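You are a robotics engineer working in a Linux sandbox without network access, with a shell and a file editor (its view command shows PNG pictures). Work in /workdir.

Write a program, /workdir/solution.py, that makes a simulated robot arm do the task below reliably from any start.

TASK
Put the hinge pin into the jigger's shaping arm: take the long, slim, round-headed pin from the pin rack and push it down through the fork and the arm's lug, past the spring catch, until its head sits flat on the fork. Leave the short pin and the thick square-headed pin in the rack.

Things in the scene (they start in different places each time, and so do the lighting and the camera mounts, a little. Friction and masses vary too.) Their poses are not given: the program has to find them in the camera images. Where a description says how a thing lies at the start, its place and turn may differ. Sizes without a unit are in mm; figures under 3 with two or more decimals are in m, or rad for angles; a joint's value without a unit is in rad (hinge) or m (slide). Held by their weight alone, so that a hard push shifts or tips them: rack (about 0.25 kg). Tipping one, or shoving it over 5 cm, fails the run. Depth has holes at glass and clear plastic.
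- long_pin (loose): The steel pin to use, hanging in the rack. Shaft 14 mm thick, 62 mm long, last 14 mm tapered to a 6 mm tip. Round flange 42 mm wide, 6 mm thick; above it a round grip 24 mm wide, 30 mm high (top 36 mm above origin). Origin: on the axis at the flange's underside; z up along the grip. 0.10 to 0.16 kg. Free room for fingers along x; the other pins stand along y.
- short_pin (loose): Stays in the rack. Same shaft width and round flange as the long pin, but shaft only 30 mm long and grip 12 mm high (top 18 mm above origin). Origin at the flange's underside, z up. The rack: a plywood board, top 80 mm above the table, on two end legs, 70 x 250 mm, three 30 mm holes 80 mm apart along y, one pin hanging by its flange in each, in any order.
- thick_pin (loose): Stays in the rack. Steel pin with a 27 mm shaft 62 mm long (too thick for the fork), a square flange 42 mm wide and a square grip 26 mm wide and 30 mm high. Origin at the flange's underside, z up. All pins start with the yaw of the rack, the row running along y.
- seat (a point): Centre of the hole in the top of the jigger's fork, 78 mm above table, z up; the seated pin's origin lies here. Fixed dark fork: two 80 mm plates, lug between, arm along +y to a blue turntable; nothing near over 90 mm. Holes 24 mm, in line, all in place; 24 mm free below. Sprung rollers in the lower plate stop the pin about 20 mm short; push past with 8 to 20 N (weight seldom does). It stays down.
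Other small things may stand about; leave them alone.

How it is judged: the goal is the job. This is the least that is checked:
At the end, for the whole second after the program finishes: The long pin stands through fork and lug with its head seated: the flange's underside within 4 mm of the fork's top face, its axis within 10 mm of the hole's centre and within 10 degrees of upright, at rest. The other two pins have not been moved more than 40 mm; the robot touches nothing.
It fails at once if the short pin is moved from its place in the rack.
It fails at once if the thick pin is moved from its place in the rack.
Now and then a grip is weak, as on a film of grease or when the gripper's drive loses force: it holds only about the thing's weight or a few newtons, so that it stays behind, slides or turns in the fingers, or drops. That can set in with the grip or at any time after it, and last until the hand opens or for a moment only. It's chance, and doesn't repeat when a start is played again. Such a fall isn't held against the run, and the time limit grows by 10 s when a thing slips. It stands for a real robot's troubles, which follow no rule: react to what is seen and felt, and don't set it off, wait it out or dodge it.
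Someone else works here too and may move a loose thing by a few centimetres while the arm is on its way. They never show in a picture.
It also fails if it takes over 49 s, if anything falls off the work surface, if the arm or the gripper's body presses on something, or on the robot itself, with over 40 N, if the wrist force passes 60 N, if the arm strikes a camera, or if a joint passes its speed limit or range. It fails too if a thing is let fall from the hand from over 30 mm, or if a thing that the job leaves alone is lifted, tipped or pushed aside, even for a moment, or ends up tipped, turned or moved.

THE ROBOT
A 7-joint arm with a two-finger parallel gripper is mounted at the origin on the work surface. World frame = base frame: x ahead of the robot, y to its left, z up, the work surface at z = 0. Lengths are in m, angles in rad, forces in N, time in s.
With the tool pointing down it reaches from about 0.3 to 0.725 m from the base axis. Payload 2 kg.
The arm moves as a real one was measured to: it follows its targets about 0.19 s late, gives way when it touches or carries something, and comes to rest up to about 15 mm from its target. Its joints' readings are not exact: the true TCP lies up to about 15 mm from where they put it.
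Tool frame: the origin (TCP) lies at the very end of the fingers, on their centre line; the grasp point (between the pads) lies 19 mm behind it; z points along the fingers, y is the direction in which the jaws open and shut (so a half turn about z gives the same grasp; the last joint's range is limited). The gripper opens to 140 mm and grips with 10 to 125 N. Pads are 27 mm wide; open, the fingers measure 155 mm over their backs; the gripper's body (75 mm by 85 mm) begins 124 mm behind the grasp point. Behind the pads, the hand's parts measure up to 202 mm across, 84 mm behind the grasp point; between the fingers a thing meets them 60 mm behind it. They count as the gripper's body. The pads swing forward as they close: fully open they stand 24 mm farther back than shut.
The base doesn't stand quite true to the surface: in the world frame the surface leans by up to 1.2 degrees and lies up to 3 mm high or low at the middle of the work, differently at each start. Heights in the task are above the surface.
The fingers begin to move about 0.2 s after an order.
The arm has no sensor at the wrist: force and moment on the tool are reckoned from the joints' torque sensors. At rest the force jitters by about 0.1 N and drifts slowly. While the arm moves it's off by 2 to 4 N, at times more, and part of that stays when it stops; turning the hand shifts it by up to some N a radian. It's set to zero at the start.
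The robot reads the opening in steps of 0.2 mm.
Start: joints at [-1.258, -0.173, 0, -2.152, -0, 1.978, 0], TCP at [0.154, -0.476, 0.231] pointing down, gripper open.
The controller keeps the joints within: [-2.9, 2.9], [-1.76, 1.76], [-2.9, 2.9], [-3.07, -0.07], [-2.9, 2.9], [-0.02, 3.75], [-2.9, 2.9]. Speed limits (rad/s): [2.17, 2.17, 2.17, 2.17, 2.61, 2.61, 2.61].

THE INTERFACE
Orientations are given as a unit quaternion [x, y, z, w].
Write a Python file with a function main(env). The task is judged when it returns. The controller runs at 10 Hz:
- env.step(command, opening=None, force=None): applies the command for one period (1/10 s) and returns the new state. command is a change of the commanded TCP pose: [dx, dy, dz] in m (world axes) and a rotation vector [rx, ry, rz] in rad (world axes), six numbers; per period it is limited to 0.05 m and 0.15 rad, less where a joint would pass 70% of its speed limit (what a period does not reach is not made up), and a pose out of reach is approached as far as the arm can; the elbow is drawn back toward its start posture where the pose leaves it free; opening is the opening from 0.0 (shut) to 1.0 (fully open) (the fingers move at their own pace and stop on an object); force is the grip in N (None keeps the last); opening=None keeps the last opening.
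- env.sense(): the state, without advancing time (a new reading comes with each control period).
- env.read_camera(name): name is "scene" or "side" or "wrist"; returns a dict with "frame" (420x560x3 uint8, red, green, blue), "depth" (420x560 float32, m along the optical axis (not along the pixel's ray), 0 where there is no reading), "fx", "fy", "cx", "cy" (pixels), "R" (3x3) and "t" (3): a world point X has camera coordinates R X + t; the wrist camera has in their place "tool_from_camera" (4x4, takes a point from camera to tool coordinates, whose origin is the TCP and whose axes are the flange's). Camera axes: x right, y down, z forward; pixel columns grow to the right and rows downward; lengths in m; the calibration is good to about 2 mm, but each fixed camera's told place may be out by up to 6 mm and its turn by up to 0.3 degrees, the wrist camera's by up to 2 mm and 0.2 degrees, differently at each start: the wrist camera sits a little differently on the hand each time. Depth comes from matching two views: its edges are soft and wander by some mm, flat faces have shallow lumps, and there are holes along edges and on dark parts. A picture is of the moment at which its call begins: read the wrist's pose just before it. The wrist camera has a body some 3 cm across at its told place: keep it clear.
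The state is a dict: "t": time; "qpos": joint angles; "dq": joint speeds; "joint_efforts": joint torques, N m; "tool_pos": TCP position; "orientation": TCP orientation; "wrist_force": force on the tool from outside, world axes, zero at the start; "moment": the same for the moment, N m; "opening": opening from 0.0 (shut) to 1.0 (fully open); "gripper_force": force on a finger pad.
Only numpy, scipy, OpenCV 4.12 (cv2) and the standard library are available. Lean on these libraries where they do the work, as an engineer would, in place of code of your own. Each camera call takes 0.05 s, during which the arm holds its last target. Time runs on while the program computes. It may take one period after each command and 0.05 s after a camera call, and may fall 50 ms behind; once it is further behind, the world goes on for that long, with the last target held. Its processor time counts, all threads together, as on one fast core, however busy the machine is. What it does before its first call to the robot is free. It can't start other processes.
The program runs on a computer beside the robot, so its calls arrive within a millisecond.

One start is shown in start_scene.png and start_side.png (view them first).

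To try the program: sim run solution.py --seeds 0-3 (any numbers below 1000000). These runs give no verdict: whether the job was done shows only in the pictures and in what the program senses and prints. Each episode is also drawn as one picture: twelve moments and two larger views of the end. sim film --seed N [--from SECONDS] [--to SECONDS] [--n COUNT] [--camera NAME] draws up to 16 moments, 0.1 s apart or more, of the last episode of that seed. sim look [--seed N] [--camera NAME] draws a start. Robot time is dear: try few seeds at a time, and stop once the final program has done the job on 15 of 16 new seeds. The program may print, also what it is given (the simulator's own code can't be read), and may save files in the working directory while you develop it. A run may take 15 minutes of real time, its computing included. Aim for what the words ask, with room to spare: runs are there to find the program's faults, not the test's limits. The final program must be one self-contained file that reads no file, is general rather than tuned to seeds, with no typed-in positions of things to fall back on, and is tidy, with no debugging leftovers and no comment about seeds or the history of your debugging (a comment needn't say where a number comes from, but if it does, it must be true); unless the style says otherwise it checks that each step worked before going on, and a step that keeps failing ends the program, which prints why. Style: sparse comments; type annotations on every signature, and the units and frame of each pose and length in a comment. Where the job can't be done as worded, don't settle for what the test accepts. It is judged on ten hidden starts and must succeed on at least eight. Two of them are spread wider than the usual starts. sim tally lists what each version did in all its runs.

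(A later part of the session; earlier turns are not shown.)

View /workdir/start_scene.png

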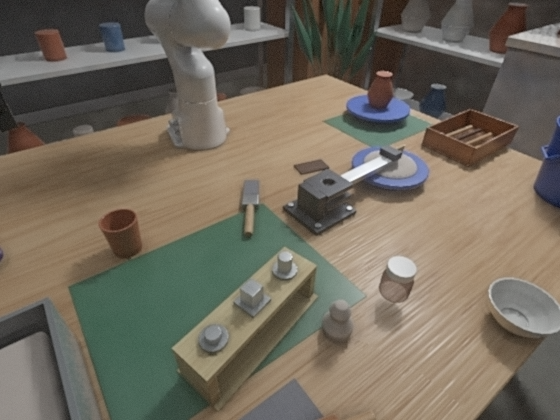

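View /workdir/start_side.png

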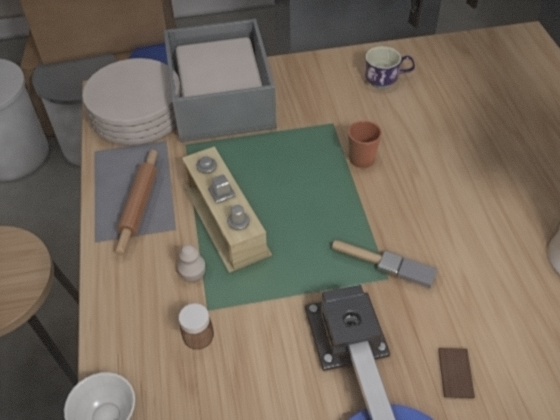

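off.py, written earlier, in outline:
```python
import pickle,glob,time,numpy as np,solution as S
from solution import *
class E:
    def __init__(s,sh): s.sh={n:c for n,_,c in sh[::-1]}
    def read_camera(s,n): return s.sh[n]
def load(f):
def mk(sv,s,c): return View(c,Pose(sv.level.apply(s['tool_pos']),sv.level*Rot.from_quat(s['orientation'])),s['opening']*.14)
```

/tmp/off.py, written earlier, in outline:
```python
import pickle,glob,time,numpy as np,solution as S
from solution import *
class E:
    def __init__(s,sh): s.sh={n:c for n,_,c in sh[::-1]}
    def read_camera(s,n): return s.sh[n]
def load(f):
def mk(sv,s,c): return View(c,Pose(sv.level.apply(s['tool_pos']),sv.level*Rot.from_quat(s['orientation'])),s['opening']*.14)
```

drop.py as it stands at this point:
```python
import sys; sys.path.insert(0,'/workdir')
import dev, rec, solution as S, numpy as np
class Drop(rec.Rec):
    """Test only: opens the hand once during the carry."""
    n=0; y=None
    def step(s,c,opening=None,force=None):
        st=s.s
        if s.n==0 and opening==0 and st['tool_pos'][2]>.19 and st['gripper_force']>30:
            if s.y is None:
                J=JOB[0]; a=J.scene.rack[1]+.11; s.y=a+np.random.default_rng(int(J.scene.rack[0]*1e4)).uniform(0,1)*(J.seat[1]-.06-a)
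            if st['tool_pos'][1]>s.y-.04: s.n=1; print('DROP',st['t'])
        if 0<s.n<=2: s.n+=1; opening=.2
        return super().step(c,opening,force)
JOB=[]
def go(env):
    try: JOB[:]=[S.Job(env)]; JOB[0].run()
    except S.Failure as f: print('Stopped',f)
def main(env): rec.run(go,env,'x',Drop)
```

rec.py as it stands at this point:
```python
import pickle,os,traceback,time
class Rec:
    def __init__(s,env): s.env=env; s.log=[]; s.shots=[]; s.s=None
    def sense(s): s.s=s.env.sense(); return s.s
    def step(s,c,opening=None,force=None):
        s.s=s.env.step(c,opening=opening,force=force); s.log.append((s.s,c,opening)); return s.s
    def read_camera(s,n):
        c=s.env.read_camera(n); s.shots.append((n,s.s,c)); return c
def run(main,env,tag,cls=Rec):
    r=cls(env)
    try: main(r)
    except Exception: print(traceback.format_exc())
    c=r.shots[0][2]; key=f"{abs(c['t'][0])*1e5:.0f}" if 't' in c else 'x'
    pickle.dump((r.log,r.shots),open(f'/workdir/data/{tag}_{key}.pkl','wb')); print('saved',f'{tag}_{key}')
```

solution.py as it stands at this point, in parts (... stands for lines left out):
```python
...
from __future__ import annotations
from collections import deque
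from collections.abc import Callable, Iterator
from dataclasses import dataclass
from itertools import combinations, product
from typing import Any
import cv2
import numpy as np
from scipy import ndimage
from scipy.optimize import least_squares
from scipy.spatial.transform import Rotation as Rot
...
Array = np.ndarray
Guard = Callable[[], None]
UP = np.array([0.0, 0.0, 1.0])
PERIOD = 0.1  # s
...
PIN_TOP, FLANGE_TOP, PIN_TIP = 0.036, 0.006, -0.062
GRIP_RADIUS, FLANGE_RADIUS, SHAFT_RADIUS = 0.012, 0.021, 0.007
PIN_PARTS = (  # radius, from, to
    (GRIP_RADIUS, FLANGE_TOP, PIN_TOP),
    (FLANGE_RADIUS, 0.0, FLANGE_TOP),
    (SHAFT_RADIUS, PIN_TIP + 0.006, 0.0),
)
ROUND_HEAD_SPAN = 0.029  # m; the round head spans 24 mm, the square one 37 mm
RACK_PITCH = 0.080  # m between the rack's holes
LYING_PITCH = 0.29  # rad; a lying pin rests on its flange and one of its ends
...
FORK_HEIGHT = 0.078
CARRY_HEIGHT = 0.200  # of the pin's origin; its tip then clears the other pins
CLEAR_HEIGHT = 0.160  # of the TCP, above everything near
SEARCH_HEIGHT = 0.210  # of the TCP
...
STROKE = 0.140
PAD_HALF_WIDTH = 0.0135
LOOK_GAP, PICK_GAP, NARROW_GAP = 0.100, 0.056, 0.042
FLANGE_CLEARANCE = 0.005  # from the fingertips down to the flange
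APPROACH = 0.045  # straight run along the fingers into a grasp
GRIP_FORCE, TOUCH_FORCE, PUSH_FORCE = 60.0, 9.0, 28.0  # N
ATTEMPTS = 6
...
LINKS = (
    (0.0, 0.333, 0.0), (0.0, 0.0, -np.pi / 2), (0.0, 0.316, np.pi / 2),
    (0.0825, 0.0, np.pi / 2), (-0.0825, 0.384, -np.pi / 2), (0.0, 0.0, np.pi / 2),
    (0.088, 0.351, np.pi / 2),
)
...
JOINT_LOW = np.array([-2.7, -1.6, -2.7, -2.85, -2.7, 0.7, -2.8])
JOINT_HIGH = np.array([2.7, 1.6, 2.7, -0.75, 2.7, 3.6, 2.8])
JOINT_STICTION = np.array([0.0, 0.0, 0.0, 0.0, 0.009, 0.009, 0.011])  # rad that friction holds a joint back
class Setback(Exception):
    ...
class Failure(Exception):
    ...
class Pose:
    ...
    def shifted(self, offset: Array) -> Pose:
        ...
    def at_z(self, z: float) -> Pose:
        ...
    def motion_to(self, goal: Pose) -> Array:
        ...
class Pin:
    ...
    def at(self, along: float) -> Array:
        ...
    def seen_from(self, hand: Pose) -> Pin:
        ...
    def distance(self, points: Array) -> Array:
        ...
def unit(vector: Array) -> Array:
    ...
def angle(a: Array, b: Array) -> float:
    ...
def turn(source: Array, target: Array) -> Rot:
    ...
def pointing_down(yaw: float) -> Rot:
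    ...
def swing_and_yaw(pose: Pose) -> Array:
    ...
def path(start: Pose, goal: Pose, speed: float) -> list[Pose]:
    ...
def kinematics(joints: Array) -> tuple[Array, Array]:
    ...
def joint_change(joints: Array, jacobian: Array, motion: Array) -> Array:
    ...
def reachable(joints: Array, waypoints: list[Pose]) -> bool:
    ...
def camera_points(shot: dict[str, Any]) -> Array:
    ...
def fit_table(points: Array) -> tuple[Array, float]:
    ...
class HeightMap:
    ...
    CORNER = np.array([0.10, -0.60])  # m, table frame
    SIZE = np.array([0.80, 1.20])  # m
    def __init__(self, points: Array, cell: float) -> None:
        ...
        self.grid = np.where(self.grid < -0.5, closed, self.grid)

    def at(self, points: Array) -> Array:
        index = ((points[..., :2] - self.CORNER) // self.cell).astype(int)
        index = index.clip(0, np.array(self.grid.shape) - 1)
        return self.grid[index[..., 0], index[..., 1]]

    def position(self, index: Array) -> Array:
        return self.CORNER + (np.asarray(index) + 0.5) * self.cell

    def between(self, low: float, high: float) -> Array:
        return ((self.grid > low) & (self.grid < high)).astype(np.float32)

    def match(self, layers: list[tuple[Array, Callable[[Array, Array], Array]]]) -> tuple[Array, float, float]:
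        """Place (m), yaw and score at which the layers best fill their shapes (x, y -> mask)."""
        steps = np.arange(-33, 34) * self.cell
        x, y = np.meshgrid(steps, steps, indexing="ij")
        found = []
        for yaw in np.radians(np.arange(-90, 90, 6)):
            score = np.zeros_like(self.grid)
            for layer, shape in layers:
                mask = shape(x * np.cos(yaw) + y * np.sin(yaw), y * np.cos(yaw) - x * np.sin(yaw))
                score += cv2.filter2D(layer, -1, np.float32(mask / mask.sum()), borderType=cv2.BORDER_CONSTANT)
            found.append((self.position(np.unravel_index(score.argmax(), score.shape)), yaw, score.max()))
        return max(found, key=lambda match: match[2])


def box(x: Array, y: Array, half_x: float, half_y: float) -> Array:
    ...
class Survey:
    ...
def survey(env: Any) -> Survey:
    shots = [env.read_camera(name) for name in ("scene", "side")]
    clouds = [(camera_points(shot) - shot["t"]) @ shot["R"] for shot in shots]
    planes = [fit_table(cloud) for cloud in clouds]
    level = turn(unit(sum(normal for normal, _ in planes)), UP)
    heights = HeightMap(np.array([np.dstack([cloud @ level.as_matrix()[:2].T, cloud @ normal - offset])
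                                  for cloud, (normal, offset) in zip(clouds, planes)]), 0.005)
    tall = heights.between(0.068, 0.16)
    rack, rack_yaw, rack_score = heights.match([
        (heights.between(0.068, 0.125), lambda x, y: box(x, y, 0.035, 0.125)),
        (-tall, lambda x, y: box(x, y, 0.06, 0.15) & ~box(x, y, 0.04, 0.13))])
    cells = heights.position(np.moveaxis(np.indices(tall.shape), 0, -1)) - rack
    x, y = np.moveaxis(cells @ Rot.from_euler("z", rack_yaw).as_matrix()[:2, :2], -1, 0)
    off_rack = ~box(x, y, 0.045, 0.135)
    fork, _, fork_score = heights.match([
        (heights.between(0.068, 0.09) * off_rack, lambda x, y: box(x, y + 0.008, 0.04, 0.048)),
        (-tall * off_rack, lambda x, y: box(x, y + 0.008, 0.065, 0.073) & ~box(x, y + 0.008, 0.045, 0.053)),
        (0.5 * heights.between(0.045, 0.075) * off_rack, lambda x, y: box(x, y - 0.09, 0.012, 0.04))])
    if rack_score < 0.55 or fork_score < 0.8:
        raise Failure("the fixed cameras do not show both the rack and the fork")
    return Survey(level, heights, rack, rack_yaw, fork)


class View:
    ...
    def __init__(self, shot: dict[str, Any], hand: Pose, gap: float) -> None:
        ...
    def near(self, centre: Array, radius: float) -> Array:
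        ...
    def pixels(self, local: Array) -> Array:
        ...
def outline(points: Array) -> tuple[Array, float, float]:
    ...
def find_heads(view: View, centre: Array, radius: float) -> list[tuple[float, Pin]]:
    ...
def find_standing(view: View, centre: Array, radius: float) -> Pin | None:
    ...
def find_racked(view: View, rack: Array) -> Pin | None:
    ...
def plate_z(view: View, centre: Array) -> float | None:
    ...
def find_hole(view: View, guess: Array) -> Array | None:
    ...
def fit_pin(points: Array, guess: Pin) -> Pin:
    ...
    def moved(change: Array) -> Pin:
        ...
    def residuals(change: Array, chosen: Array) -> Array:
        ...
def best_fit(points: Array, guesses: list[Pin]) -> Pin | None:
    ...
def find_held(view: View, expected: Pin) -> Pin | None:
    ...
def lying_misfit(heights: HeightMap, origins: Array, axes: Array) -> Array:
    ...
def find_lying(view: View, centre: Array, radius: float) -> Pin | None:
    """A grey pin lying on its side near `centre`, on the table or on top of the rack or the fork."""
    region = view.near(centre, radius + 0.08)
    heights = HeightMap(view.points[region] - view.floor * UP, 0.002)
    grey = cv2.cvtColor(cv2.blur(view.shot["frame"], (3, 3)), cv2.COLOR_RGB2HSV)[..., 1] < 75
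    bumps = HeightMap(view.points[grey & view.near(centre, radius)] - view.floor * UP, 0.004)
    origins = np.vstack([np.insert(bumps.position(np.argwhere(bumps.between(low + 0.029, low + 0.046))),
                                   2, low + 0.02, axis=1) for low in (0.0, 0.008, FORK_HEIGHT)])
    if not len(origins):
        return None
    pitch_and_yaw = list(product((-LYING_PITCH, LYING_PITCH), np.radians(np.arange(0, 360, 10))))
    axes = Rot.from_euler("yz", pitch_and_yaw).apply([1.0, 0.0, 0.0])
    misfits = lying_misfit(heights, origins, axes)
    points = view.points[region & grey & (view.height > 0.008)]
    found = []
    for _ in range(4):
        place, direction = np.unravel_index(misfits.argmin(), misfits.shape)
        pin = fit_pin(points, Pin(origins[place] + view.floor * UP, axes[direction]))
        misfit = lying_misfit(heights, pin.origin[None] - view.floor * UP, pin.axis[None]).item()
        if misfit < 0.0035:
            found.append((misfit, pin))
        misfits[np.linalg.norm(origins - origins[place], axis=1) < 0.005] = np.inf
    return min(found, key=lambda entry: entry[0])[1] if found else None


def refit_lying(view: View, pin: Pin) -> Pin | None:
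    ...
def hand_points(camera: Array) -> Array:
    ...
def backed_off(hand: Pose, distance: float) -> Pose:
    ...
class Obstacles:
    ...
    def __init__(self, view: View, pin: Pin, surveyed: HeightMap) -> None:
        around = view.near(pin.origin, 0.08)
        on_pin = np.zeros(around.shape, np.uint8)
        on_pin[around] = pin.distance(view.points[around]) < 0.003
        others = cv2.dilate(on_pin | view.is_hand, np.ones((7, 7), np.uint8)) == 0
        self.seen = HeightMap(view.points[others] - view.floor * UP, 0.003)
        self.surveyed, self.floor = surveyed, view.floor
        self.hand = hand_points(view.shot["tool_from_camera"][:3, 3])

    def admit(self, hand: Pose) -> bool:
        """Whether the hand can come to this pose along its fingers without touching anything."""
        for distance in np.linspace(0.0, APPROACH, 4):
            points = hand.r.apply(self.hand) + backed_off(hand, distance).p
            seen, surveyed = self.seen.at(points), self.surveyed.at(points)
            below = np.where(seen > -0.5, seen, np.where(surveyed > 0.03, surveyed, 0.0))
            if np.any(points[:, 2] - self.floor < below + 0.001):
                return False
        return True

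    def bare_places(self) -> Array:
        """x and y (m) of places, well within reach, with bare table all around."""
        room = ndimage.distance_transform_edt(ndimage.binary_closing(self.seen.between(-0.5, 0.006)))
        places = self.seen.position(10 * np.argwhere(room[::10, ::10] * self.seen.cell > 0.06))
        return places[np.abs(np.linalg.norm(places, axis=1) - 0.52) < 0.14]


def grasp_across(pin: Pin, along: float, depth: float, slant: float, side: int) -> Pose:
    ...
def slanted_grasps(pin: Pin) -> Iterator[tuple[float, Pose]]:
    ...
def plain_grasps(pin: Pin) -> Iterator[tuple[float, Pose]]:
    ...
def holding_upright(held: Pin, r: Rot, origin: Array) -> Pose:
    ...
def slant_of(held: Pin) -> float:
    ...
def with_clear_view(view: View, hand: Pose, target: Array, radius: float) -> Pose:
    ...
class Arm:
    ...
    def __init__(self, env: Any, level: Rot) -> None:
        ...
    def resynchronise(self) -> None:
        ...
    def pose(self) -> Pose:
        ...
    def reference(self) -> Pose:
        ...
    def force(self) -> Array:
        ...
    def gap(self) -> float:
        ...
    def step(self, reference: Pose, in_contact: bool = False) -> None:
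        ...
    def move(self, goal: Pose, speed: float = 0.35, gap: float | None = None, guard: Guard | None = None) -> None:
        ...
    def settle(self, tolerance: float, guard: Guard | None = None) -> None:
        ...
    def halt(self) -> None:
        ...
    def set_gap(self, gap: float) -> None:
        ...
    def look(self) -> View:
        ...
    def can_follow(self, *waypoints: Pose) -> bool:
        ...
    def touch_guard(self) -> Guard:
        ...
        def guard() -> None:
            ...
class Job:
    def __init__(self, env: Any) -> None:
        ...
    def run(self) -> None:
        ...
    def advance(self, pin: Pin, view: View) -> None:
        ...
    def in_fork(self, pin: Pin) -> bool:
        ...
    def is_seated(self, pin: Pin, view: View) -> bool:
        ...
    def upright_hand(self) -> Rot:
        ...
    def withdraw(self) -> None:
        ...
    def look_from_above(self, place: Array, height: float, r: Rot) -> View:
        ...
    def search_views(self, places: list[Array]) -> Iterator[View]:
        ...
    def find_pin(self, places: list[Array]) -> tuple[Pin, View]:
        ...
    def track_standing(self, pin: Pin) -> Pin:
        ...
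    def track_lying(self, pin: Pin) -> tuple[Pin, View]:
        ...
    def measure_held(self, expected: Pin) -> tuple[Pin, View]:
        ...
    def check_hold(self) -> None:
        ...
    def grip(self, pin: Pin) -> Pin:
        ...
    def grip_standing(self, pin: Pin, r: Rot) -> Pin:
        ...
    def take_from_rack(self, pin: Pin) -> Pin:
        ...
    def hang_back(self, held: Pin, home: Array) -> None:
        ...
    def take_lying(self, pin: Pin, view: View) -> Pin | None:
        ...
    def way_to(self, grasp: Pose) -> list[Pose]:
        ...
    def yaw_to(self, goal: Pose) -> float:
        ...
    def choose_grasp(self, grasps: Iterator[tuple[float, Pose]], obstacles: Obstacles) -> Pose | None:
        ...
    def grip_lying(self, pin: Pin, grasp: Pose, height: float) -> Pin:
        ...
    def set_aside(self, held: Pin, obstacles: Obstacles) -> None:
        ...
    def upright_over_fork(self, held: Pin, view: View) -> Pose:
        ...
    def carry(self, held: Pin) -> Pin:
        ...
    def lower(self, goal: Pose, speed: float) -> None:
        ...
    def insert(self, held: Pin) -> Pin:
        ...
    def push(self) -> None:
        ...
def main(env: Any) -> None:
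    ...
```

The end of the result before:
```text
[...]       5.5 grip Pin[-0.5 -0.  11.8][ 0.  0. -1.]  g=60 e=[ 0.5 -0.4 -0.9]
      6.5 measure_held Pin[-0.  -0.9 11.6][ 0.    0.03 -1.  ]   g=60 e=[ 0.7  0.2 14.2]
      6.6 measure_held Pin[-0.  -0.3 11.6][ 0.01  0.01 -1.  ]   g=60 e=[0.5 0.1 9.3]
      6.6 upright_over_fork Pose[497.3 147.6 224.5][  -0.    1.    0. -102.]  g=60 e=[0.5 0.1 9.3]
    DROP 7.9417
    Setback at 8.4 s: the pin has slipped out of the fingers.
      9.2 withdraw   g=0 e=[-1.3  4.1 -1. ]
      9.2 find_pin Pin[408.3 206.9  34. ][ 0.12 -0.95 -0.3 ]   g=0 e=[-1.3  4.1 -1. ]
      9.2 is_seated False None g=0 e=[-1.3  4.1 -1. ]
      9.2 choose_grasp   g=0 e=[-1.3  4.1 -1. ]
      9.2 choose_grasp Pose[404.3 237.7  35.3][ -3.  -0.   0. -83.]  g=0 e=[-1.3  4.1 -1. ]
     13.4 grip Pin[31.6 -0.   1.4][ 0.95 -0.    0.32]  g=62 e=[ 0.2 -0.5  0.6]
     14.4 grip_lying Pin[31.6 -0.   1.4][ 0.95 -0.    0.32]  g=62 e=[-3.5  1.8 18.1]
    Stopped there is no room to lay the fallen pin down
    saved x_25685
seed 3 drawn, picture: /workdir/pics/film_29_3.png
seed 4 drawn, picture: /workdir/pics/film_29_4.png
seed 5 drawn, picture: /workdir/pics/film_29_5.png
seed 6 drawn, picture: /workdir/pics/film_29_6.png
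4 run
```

```bash
cd /workdir; ls -t data | head -5; python3 -c "
import pickle,numpy as np
from scipy.spatial.transform import Rotation as R
for k,t in (('22771',25.3),('25354',28.4)):
    try: log,shots=pickle.load(open(f'data/x_{k}.pkl','rb'))
    except Exception as e: print(e); continue
    for s,c,o in log:
        if t<s['t']<t+4.5: print(round(s['t'],1),np.round(s['tool_pos']*1e3,1),np.round(np.degrees(np.arccos(-R.from_quat(s['orientation']).apply([0,0,1])[2])),1),np.round(c[:3]*1e3,1),np.round(np.degrees(c[3:]),1),np.round(s['wrist_force'],1),round(s['opening']*140))
    print()
"; sim film --seed 3 --from 25 --to 28.8 --n 12 --camera scene
```

View /workdir/pics/film_29_3.png

```text
x_25354.pkl
x_25685.pkl
x_22950.pkl
r_27297.pkl
r_25762.pkl
[Errno 2] No such file or directory: 'data/x_22771.pkl'
28.5 [542.7 160.6 128.6] 36.9 [ 0.9  0.6 -0.3] [-0.  0. -0.] [ 0.5 -2.1  0.4] 20
28.6 [542.5 160.7 127.5] 36.8 [ 1.1  0.6 -4. ] [-0. -0. -0.] [ 0.4 -2.1  1.4] 20
28.7 [542.9 161.1 126.9] 36.9 [-0.   0.1 -4. ] [-0. -0. -0.] [ 0.1 -1.6  1.7] 20
28.8 [543.1 161.4 124.9] 36.9 [-0.   0.1 -4. ] [-0. -0. -0.] [-0.7 -1.8  1. ] 20
28.9 [542.6 161.7 121.6] 36.9 [-0.   0.1 -4. ] [-0.  0. -0.] [-1.5 -2.6  2.6] 20
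29.0 [542.5 161.9 119.4] 37.1 [-0.   0.1 -4. ] [ 0.  0. -0.] [-3.1 -2.2  3. ] 20
29.1 [541.9 162.4 116.8] 37.1 [-0.6  0.1 -4. ] [ 0.  0. -0.] [-1.2 -2.7 -0.2] 20
29.2 [543.2 162.9 114.5] 37.3 [-0.   0.1 -4. ] [0. 0. 0.] [-2.4 -2.2  5.5] 20
29.3 [543.7 163.5 113.1] 37.4 [-0.4  0.1 -4. ] [ 0.  0. -0.] [-1.4 -1.2  4.6] 20
29.4 [543.9 163.7 109.6] 37.4 [-0.   0.1 -4. ] [ 0.   0.1 -0. ] [-2.5 -2.1  3.1] 20
29.5 [544.  163.7 104.9] 37.3 [-0.4  0.1 -4. ] [ 0.   0.1 -0. ] [-1.4 -2.2  3.8] 20
29.6 [544.9 163.5 103.3] 37.5 [-0.   0.1 -4. ] [ 0.   0.1 -0. ] [-5.3 -2.9  9. ] 20
29.7 [545.  163.7 103.3] 37.6 [-1.5  0.1 -4. ] [ 0.   0.1 -0. ] [-7.2 -3.5 11.2] 20
29.8 [545.1 163.8 103.3] 37.7 [-2.   0.1 -4. ] [ 0.   0.1 -0. ] [-8.4 -4.  13.5] 20
29.9 [545.1 163.8 103.2] 37.9 [-2.   0.1 -4. ] [ 0.   0.1 -0. ] [-9.  -4.2 16.2] 20
30.0 [545.1 163.9 103.1] 38.1 [-2.   0.1 -4. ] [ 0.1  0.1 -0. ] [-8.9 -4.9 19. ] 20
30.1 [545.2 164.  103.1] 38.3 [-2.  -0.1 -4. ] [ 0.1  0.1 -0. ] [-9.2 -4.3 21.7] 20
30.2 [545.3 164.1 103.1] 38.5 [-2.   0.1 -4. ] [ 0.1  0.2 -0.1] [-7.8 -4.3 21. ] 20
30.3 [545.3 164.2 103. ] 38.7 [-2.   0.1 -4. ] [ 0.1  0.2 -0.1] [-6.9 -2.8 21.7] 20
30.4 [545.3 164.2 102.9] 38.8 [-2.   0.1 -4. ] [ 0.1  0.2 -0.1] [-6.5 -3.5 23.6] 20
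30.5 [545.3 164.2 102.9] 39.0 [-2.   0.1 -4. ] [ 0.1  0.2 -0.1] [-6.6 -2.9 26.1] 20
30.6 [545.2 164.3 102.8] 39.1 [-2.   0.1 -3.1] [ 0.1  0.2 -0.1] [-6.8 -2.9 28.2] 20
30.7 [545.3 164.3 102.7] 39.2 [-2.   0.  -2.1] [ 0.1  0.2 -0.1] [-6.2 -3.  28.1] 20
30.8 [545.2 164.3 102.7] 39.2 [-1.9  0.  -2.1] [ 0.1  0.2 -0.1] [-5.4 -2.6 28.1] 20
30.9 [545.2 164.2 102.7] 39.2 [-1.6  0.  -2.1] [ 0.1  0.2 -0.1] [-4.8 -2.6 28.2] 20
31.0 [545.2 164.2 102.7] 39.2 [-1.3  0.  -2.1] [ 0.1  0.2 -0.1] [-4.6 -2.4 28.7] 20
31.1 [545.2 164.2 102.6] 39.2 [-1.2  0.  -1.8] [ 0.1  0.2 -0.1] [-4.4 -2.2 29.6] 20
31.2 [545.2 164.2 102.6] 39.2 [-1.2  0.  -1.4] [ 0.1  0.2 -0.1] [-4.7 -2.2 30.2] 20
31.3 [545.2 164.2 102.6] 39.2 [ 1.6 -0.   3.8] [ 0.1  0.2 -0.1] [-5.4 -2.2 31.2] 20
31.4 [545.2 164.1 102.6] 39.2 [ 4.  -0.   9.8] [ 0.1  0.3 -0.1] [-6.2 -1.7 31.1] 20
31.5 [545.2 164.  102.7] 39.0 [ 5.5 -0.  13.5] [ 0.1  0.3 -0.1] [-3.2 -2.1 24.9] 20
31.6 [545.3 163.9 102.8] 38.1 [ 6.  -0.  14.7] [ 0.1  0.2 -0. ] [-2.  -3.6 17.1] 20
31.7 [545.3 163.7 102.9] 36.9 [ 5.6 -0.1 13.5] [ 0.   0.1 -0. ] [ 0.8 -2.1  7.1] 20
31.8 [545.4 163.3 102.9] 35.7 [ 4.1 -0.1  9.9] [-0.  0.  0.] [ 1.  -2.9  1.9] 20
31.9 [545.8 162.9 103.3] 34.8 [ 1.7 -0.1  3.9] [-0.1 -0.1  0. ] [ 1.1 -3.5 -0.6] 20
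32.0 [546.2 162.6 103.5] 34.2 [ 0.1 -0.1  0. ] [-0.1 -0.1  0. ] [ 1.5 -3.5 -1.4] 20
32.1 [546.4 162.5 103.5] 34.0 [ 0.1 -0.1  0. ] [-0.1 -0.2  0.1] [ 1.1 -3.8 -0.7] 20
32.2 [546.9 162.8 104. ] 34.0 [ 0. -0.  0.] [-0.2 -0.2  0.2] [ 0.6 -3.8  1.3] 43
32.3 [547.8 163.3 104.8] 34.0 [-0. -0.  0.] [-0.3 -0.3  0.2] [ 1.3 -2.5  0.2] 56
32.4 [547.8 163.6 104.9] 34.0 [-0. -0.  0.] [-0.3 -0.3  0.2] [ 1.1 -3.2  0.1] 56
32.5 [547.6 164.4 104.9] 34.0 [-6.  -4.1  0.9] [-0.9  0.7 -0.3] [ 0.3 -2.8  1.1] 56
32.6 [547.2 165.6 104.9] 34.0 [-4.2  3.2  6.2] [-0.4 -0.2  0.4] [ 1.2 -3.2  1.5] 56
32.7 [545.8 167.2 104.9] 34.1 [-5.2  3.9  8.2] [-0.3 -0.3  0.1] [ 0.9 -3.1  0.6] 56
32.8 [543.  169.9 106.5] 34.4 [-5.1  3.8  8.7] [-0.2 -0.2  0.1] [ 0.4 -3.5 -1.8] 56
32.9 [539.8 173.9 112.2] 35.0 [-3.9  2.9  7.4] [-0.1 -0.2  0. ] [ 1.2 -3.4 -1.6] 56

picture: /workdir/pics/part_0_3.png
```

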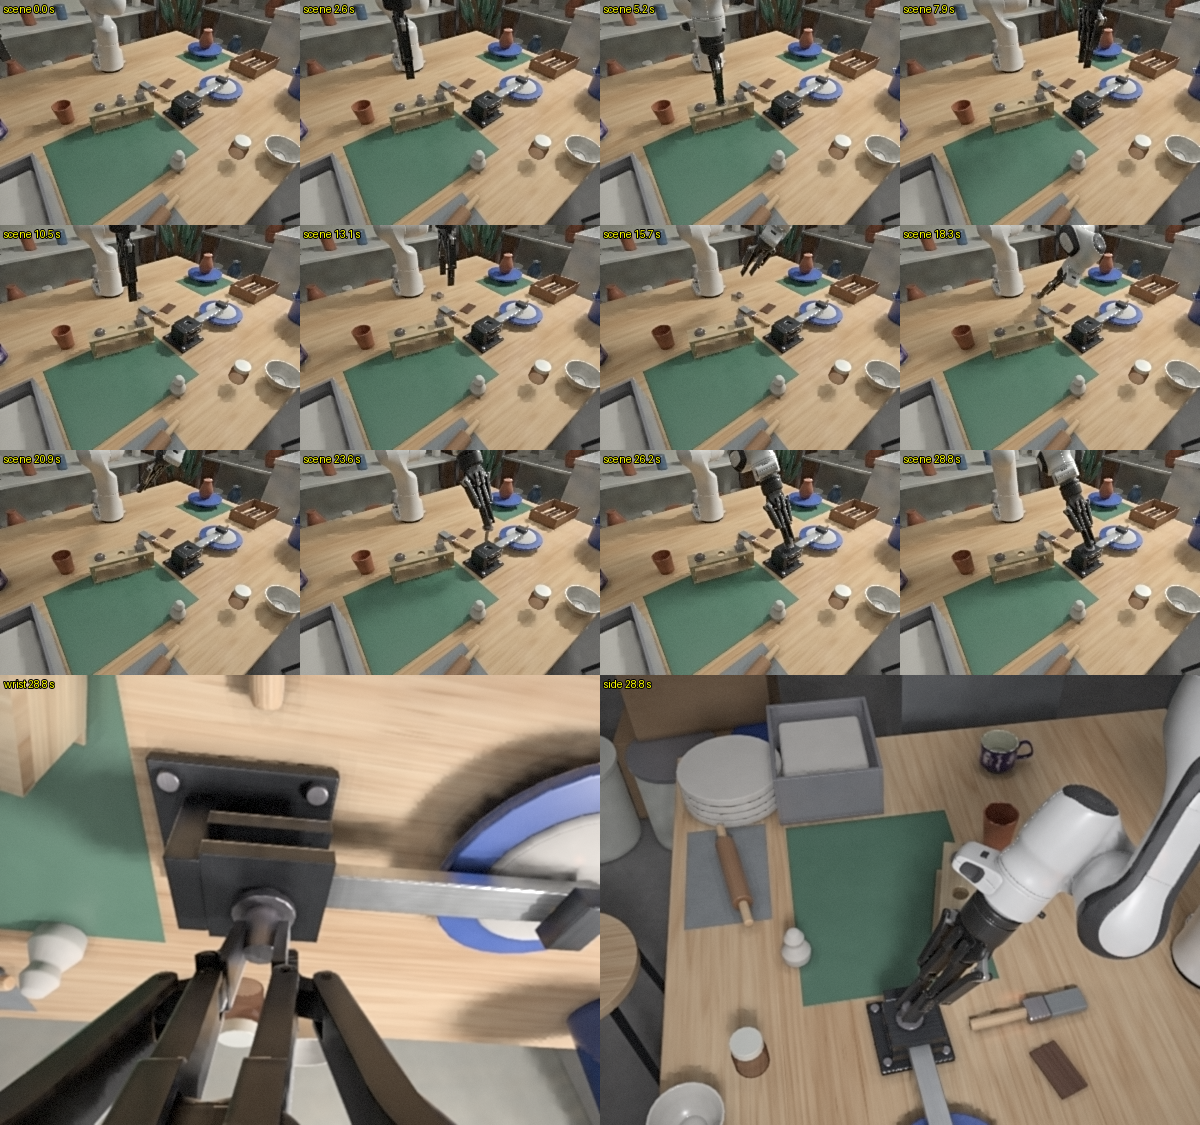

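```bash
cd /workdir; sim film --seed 3 --from 27.3 --to 28.8 --n 16 --camera wrist; python3 - <<'E'
s=open('rec.py').read()
s=s.replace("""    except Exception: print(traceback.format_exc())
    c=r.shots""","""    except Exception: print(traceback.format_exc())
    finally: save(r,tag)
def save(r,tag):
    c=r.shots""")
open('rec.py','w').write(s)
E
cat > off3.py <<'E'
from off import *
for k in ('22950','25685'):
    sv,W,dt=load(f'data/x_{k}.pkl'); v=[mk(sv,*w) for w in W if w[0]['t']<10][-1]; pin=find_lying(v,v.hand.p,.35); ob=Obstacles(v,pin,sv.heights)
    print(pp(pin),len(ob.bare_places())); g=ob.seen.grid
    cv2.imwrite(f'pics/g{k}.png',cv2.resize(np.hstack([np.clip(g*20,0,1)*200+55*(g>-.5),ndimage.binary_closing(ob.seen.between(-.5,.006))*255]).astype('u1'),None,fx=2,fy=2))
E
python3 off3.py
```

View /workdir/pics/g22950.png

```text
picture: /workdir/pics/part_1_3.png
(array([533. , 153.9,  28.5]), array([ 0.115, -0.949, -0.294])) 8
(array([408.3, 207. ,  33.8]), array([ 0.128, -0.944, -0.303])) 5
```

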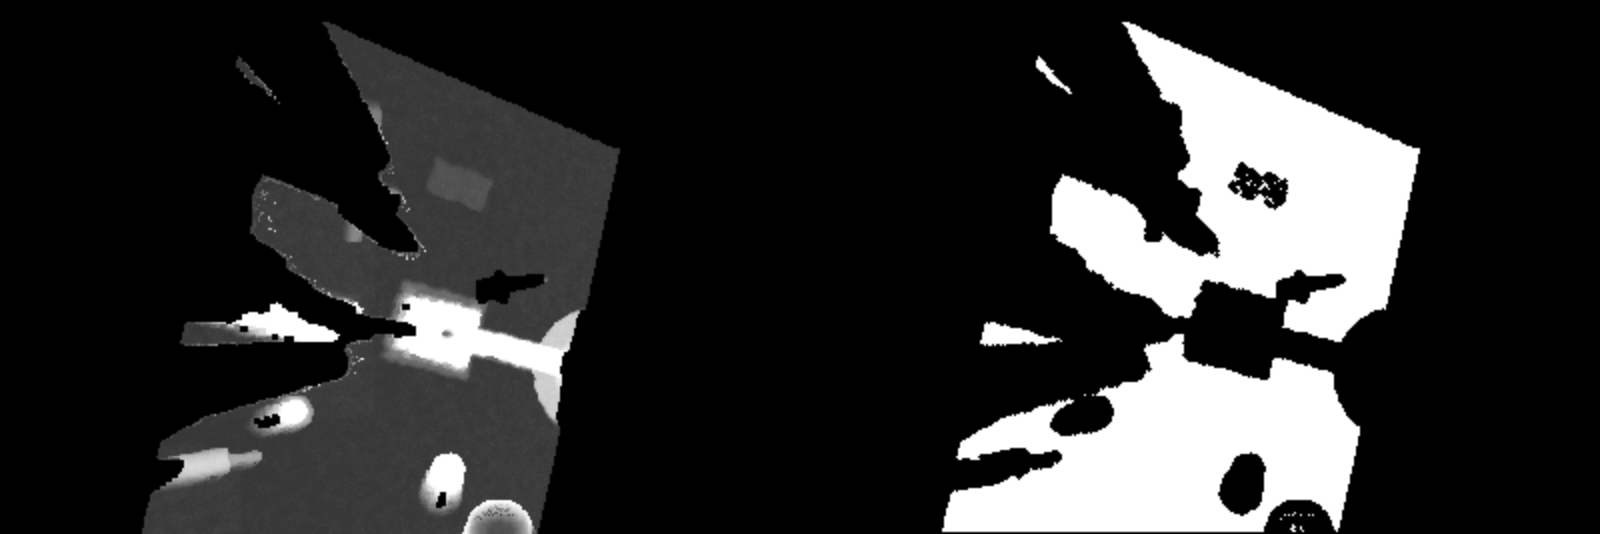

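View /workdir/pics/part_1_3.png

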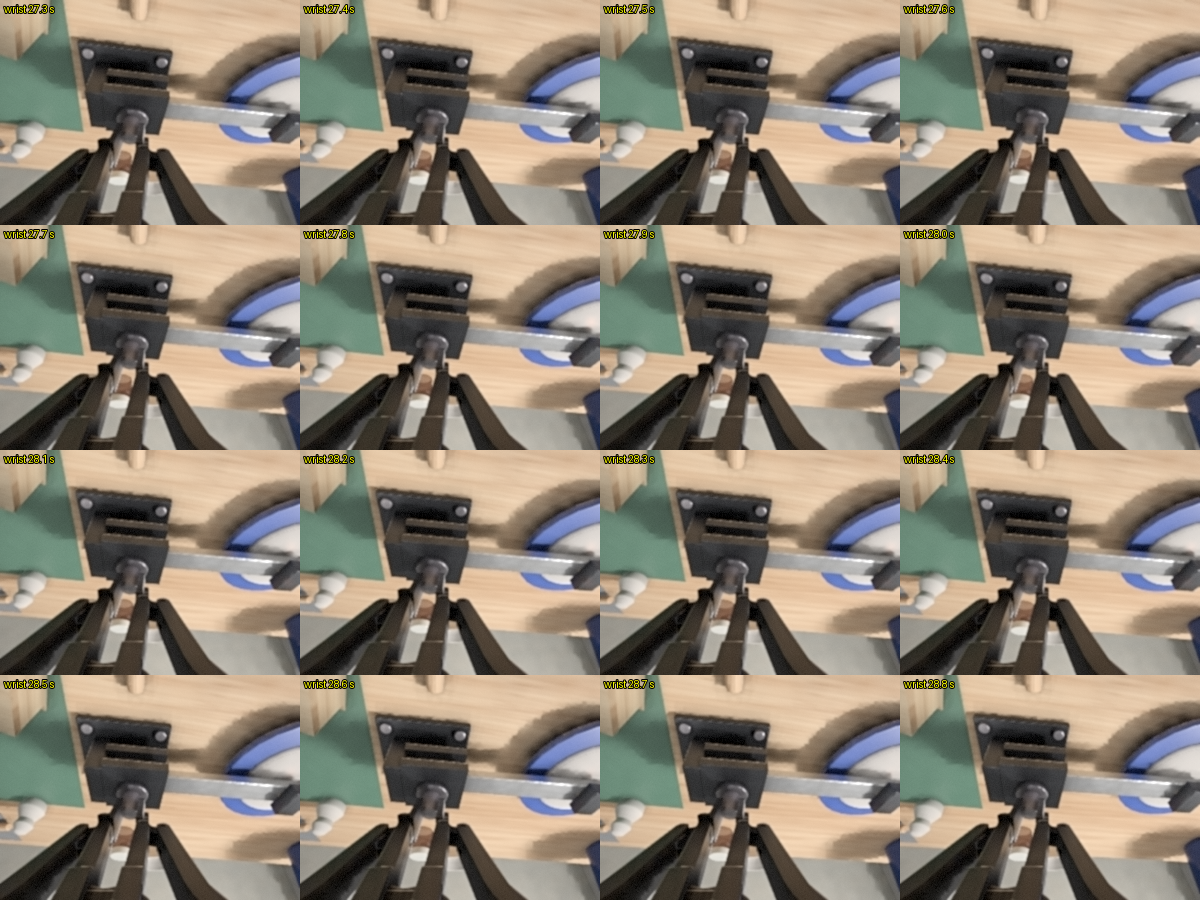

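```bash
cd /workdir; python3 - <<'E'
s=open('solution.py').read()
def rep(a,b):
    global s
    assert s.count(a)==1,(s.count(a),a); s=s.replace(a,b)
rep('''        self.seen = HeightMap(view.points[others] - view.floor * UP, 0.003)
        self.surveyed, self.floor = surveyed, view.floor
''','''        self.heights = HeightMap(view.points[others] - view.floor * UP, 0.003)
        coarse = surveyed.at(self.heights.cells())
        coarse[np.abs(coarse) < 0.011] = 0.0  # the fixed cameras see lumps on bare table
        self.heights.grid = np.where(self.heights.grid > -0.5, self.heights.grid, coarse)
        self.floor = view.floor
''')
rep('''            seen, surveyed = self.seen.at(points), self.surveyed.at(points)
            below = np.where(seen > -0.5, seen, np.where(surveyed > 0.03, surveyed, 0.0))
            if np.any(points[:, 2] - self.floor < below + 0.001):''','''            if np.any(points[:, 2] - self.floor < self.heights.at(points).clip(0) + 0.001):''')
rep('''        room = ndimage.distance_transform_edt(ndimage.binary_closing(self.seen.between(-0.5, 0.006)))
        places = self.seen.position(10 * np.argwhere(room[::10, ::10] * self.seen.cell > 0.06))
''','''        room = ndimage.distance_transform_edt(ndimage.binary_closing(self.heights.between(-0.5, 0.005)))
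        places = self.heights.cells()[::10, ::10][room[::10, ::10] * self.heights.cell > 0.055]
''')
rep('''    def position(self, index: Array) -> Array:
        return self.CORNER + (np.asarray(index) + 0.5) * self.cell
''','''    def cells(self) -> Array:
        """x and y (m) of every cell's centre."""
        return self.CORNER + (np.dstack(np.indices(self.grid.shape)) + 0.5) * self.cell
''')
rep("found.append((self.position(np.unravel_index(score.argmax(), score.shape)), yaw, score.max()))","found.append((cells[score.argmax()], yaw, score.max()))")
rep("        found = []\n        for yaw in np.radians(np.arange(-90","        cells, found = self.cells().reshape(-1, 2), []\n        for yaw in np.radians(np.arange(-90")
rep('''    cells = heights.position(np.moveaxis(np.indices(tall.shape), 0, -1)) - rack
    x, y = np.moveaxis(cells @ Rot''','''    x, y = np.moveaxis((heights.cells() - rack) @ Rot''')
rep("bumps.position(np.argwhere(bumps.between(low + 0.029, low + 0.046)))","bumps.cells()[bumps.between(low + 0.029, low + 0.046) > 0]")
open('solution.py','w').write(s)
E
sed -i 's/^    cv2.imwrite.*//; s/; g=ob.seen.grid//' off3.py; python3 off3.py; sim run drop.py --seeds 3,4,6 || sim run drop.py --seeds 3-4
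```

```text
(array([533. , 153.9,  28.5]), array([ 0.115, -0.949, -0.294])) 104
(array([408.3, 207. ,  33.8]), array([ 0.128, -0.944, -0.303])) 82
seed 3: ran (26.13 s, 0.58 s of it while the program computed)
  peaks (forces smoothed over 0.04 s; joint_speed as a share of its limit): {'wrist_N': 30.28, 'joint_speed': 0.5}
  printed:
      2.3 find_pin Pin[ 423.2 -176.    69.3][0. 0. 1.]   g=0 e=[ 8.6  1.7 -2.3]
      5.0 grip Pin[-0.7 -0.  11. ][-0.  0. -1.]  g=60 e=[-0.9 -0.  -0.9]
      6.0 measure_held Pin[-0.9  1.  12. ][ 0.02  0.01 -1.  ]   g=60 e=[-1.4 -0.  18.7]
      6.1 measure_held Pin[-0.7  0.4 12. ][ 0.02 -0.   -1.  ]   g=60 e=[-1.5 -0.2 13.3]
      6.1 upright_over_fork Pose[552.7  67.  202.6][  -1.    0.    0. -108.]  g=60 e=[-1.5 -0.2 13.3]
    DROP 7.0167
    Setback at 7.5 s: the pin has slipped out of the fingers.
      8.3 withdraw   g=0 e=[ 2.2  4.9 -1.1]
      8.3 find_pin Pin[323.3 137.1  15.7][ 0.27 -0.92  0.28]   g=0 e=[ 2.2  4.9 -1.1]
      8.3 is_seated False None g=0 e=[ 2.2  4.9 -1.1]
      9.9 choose_grasp Pose[323.  120.   12.9][ 43.  10.   0. -77.]  g=0 e=[-2.9  3.4 -3.7]
     14.4 grip Pin[-16.9   0.   11.5][ 0.5  -0.   -0.86]  g=62 e=[-0.9  2.1  0.8]
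     15.5 grip_lying Pin[-16.9   0.   11.5][ 0.5  -0.   -0.86]  g=64 e=[-2.4 -2.1 20.1]
     15.5 measure_held Pin[-17.1   1.1  13.2][ 0.49 -0.01 -0.87]   g=64 e=[-2.4 -2.1 20.1]
     15.5 upright_over_fork Pose[555.3  59.6 210.8][-29.  -7.   0. -77.]  g=64 e=[-2.4 -2.1 20.1]
     18.1 measure_held Pin[-17.1   1.4  13.2][ 0.49 -0.01 -0.87]   g=64 e=[ 3.  -3.3  2.9]
     18.1 carry Pin[-17.1   1.4  13.2][ 0.49 -0.01 -0.87] [561.4  66.2  70.1] g=64 e=[ 3.  -3.3  2.9]
     20.3 lower   g=64 e=[ 0.9  0.3 -0.8]
     23.2 push   g=65 e=[ 0.4  1.2 -0.6]
     24.8 withdraw   g=0 e=[-1.7  1.8  7.6]
     24.8 find_pin Pin[560.3  60.3  69.5][0. 0. 1.]   g=0 e=[-1.7  1.8  7.6]
     24.8 is_seated True [-1.1 -5.9 -0.1] g=0 e=[-1.7  1.8  7.6]
    The long pin is seated in the fork.
    saved x_22771
seed 4: ran (34.52 s, 0.77 s of it while the program computed)
  peaks (forces smoothed over 0.04 s; joint_speed as a share of its limit): {'wrist_N': 36.26, 'joint_speed': 0.56}
  printed:
      2.4 find_pin Pin[ 534.9 -271.4   87.6][0. 0. 1.]   g=0 e=[ 6.4 -3.   2.9]
      5.1 grip Pin[-1.6 -0.  10.7][ 0.01  0.   -1.  ]  g=60 e=[ 0.1  1.1 -0.6]
      6.0 measure_held Pin[-1.6  1.2 10.8][-0.  0. -1.]   g=60 e=[-0.6  0.1 18.3]
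      6.1 measure_held Pin[-1.9  1.2 11. ][ 0.02 -0.   -1.  ]   g=60 e=[-0.6 -0.  11.8]
      6.1 upright_over_fork Pose[593.2  80.6 219.1][  -1.    0.    0. -102.]  g=60 e=[-0.6 -0.  11.8]
    DROP 7.1167
    Setback at 7.6 s: the pin has slipped out of the fingers.
      8.4 withdraw   g=0 e=[5.2 0.9 0.1]
      8.4 find_pin Pin[492.  186.7  27. ][-0.8  -0.54  0.27]   g=0 e=[5.2 0.9 0.1]
      8.4 is_seated False None g=0 e=[5.2 0.9 0.1]
      9.8 choose_grasp Pose[466.  190.9  24.9][  8. -18.   0.  23.]  g=0 e=[-5.3  2.7 -2.2]
     15.8 grip Pin[21.6 -0.   3.6][-0.82 -0.   -0.57]  g=60 e=[-2.1 -0.9  0.8]
     16.9 grip_lying Pin[21.6 -0.   3.6][-0.82 -0.   -0.57]  g=60 e=[-4.1 -1.5 20.5]
     16.9 measure_held Pin[20.8  0.5  4.3][-0.82  0.02 -0.57]   g=60 e=[-4.1 -1.5 20.5]
     16.9 upright_over_fork Pose[588.5  89.9 226.7][ 45.  32.   0. -56.]  g=60 e=[-4.1 -1.5 20.5]
     19.2 measure_held Pin[21.1  0.3  4.2][-0.82  0.02 -0.57]   g=60 e=[ 1.1 -6.6  5.7]
     19.8 measure_held Pin[20.9  0.5  4.4][-0.82  0.02 -0.58]   g=60 e=[-8.3  0.1  2.8]
     19.8 carry Pin[20.9  0.5  4.4][-0.82  0.02 -0.58] [593.8  71.1  79.2] g=60 e=[-8.3  0.1  2.8]
     22.8 lower   g=60 e=[-1.9 -0.6 -1.1]
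     24.3 withdraw   g=0 e=[12.  -2.9  8.3]
     24.3 find_pin Pin[594.   66.7  95.6][0. 0. 1.]   g=0 e=[12.  -2.9  8.3]
     24.3 is_seated False [ 0.3 -4.5 17.3] g=0 e=[12.  -2.9  8.3]
     29.0 grip Pin[ 3.3 -0.  11.2][ 0. -0. -1.]  g=62 e=[-1.1 -2.6 -1. ]
     31.9 push   g=62 e=[-0.4  0.2 -1.2]
     33.2 withdraw   g=0 e=[-3.7 -0.1  7.7]
     33.2 find_pin Pin[600.1  66.9  86.8][0. 0. 1.]   g=0 e=[-3.7 -0.1  7.7]
     33.2 is_seated True [ 6.4 -4.3  0.7] g=0 e=[-3.7 -0.1  7.7]
    The long pin is seated in the fork.
    saved x_22950
seed 6: ran (10.78 s, 0.53 s of it while the program computed)
  peaks (forces smoothed over 0.04 s; joint_speed as a share of its limit): {'wrist_N': 3.81, 'joint_speed': 0.46}
  printed:
      2.8 find_pin Pin[ 659.6 -215.5   91.6][0. 0. 1.]   g=0 e=[ 8.9 -0.5  3.9]
      5.5 grip Pin[-0.4 -0.  11.9][ 0.  0. -1.]  g=60 e=[ 0.5 -0.5 -0.8]
      6.5 measure_held Pin[ 1.2  0.2 11.6][-0.  0. -1.]   g=60 e=[ 0.6  0.2 14.2]
      6.5 measure_held Pin[ 0.7  0.8 11.7][ 0.01  0.01 -1.  ]   g=60 e=[0.5 0.1 9.3]
      6.5 upright_over_fork Pose[498.5 148.1 224.5][  -0.    0.    0. -102.]  g=60 e=[0.5 0.1 9.3]
    DROP 7.9
    Setback at 8.4 s: the pin has slipped out of the fingers.
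      9.2 withdraw   g=0 e=[-1.3  4.1 -1. ]
      9.2 find_pin Pin[399.8 234.3  32.5][ 0.82 -0.51  0.27]   g=0 e=[-1.3  4.1 -1. ]
      9.2 is_seated False None g=0 e=[-1.3  4.1 -1. ]
      9.2 choose_grasp   g=0 e=[-1.3  4.1 -1. ]
      9.2 choose_grasp   g=0 e=[-1.3  4.1 -1. ]
    Stopped the fallen pin lies where the hand cannot take it
    saved x_25685
seed 3 drawn, picture: /workdir/pics/film_32_3.png
seed 4 drawn, picture: /workdir/pics/film_32_4.png
seed 6 drawn, picture: /workdir/pics/film_32_6.png
3 run
```

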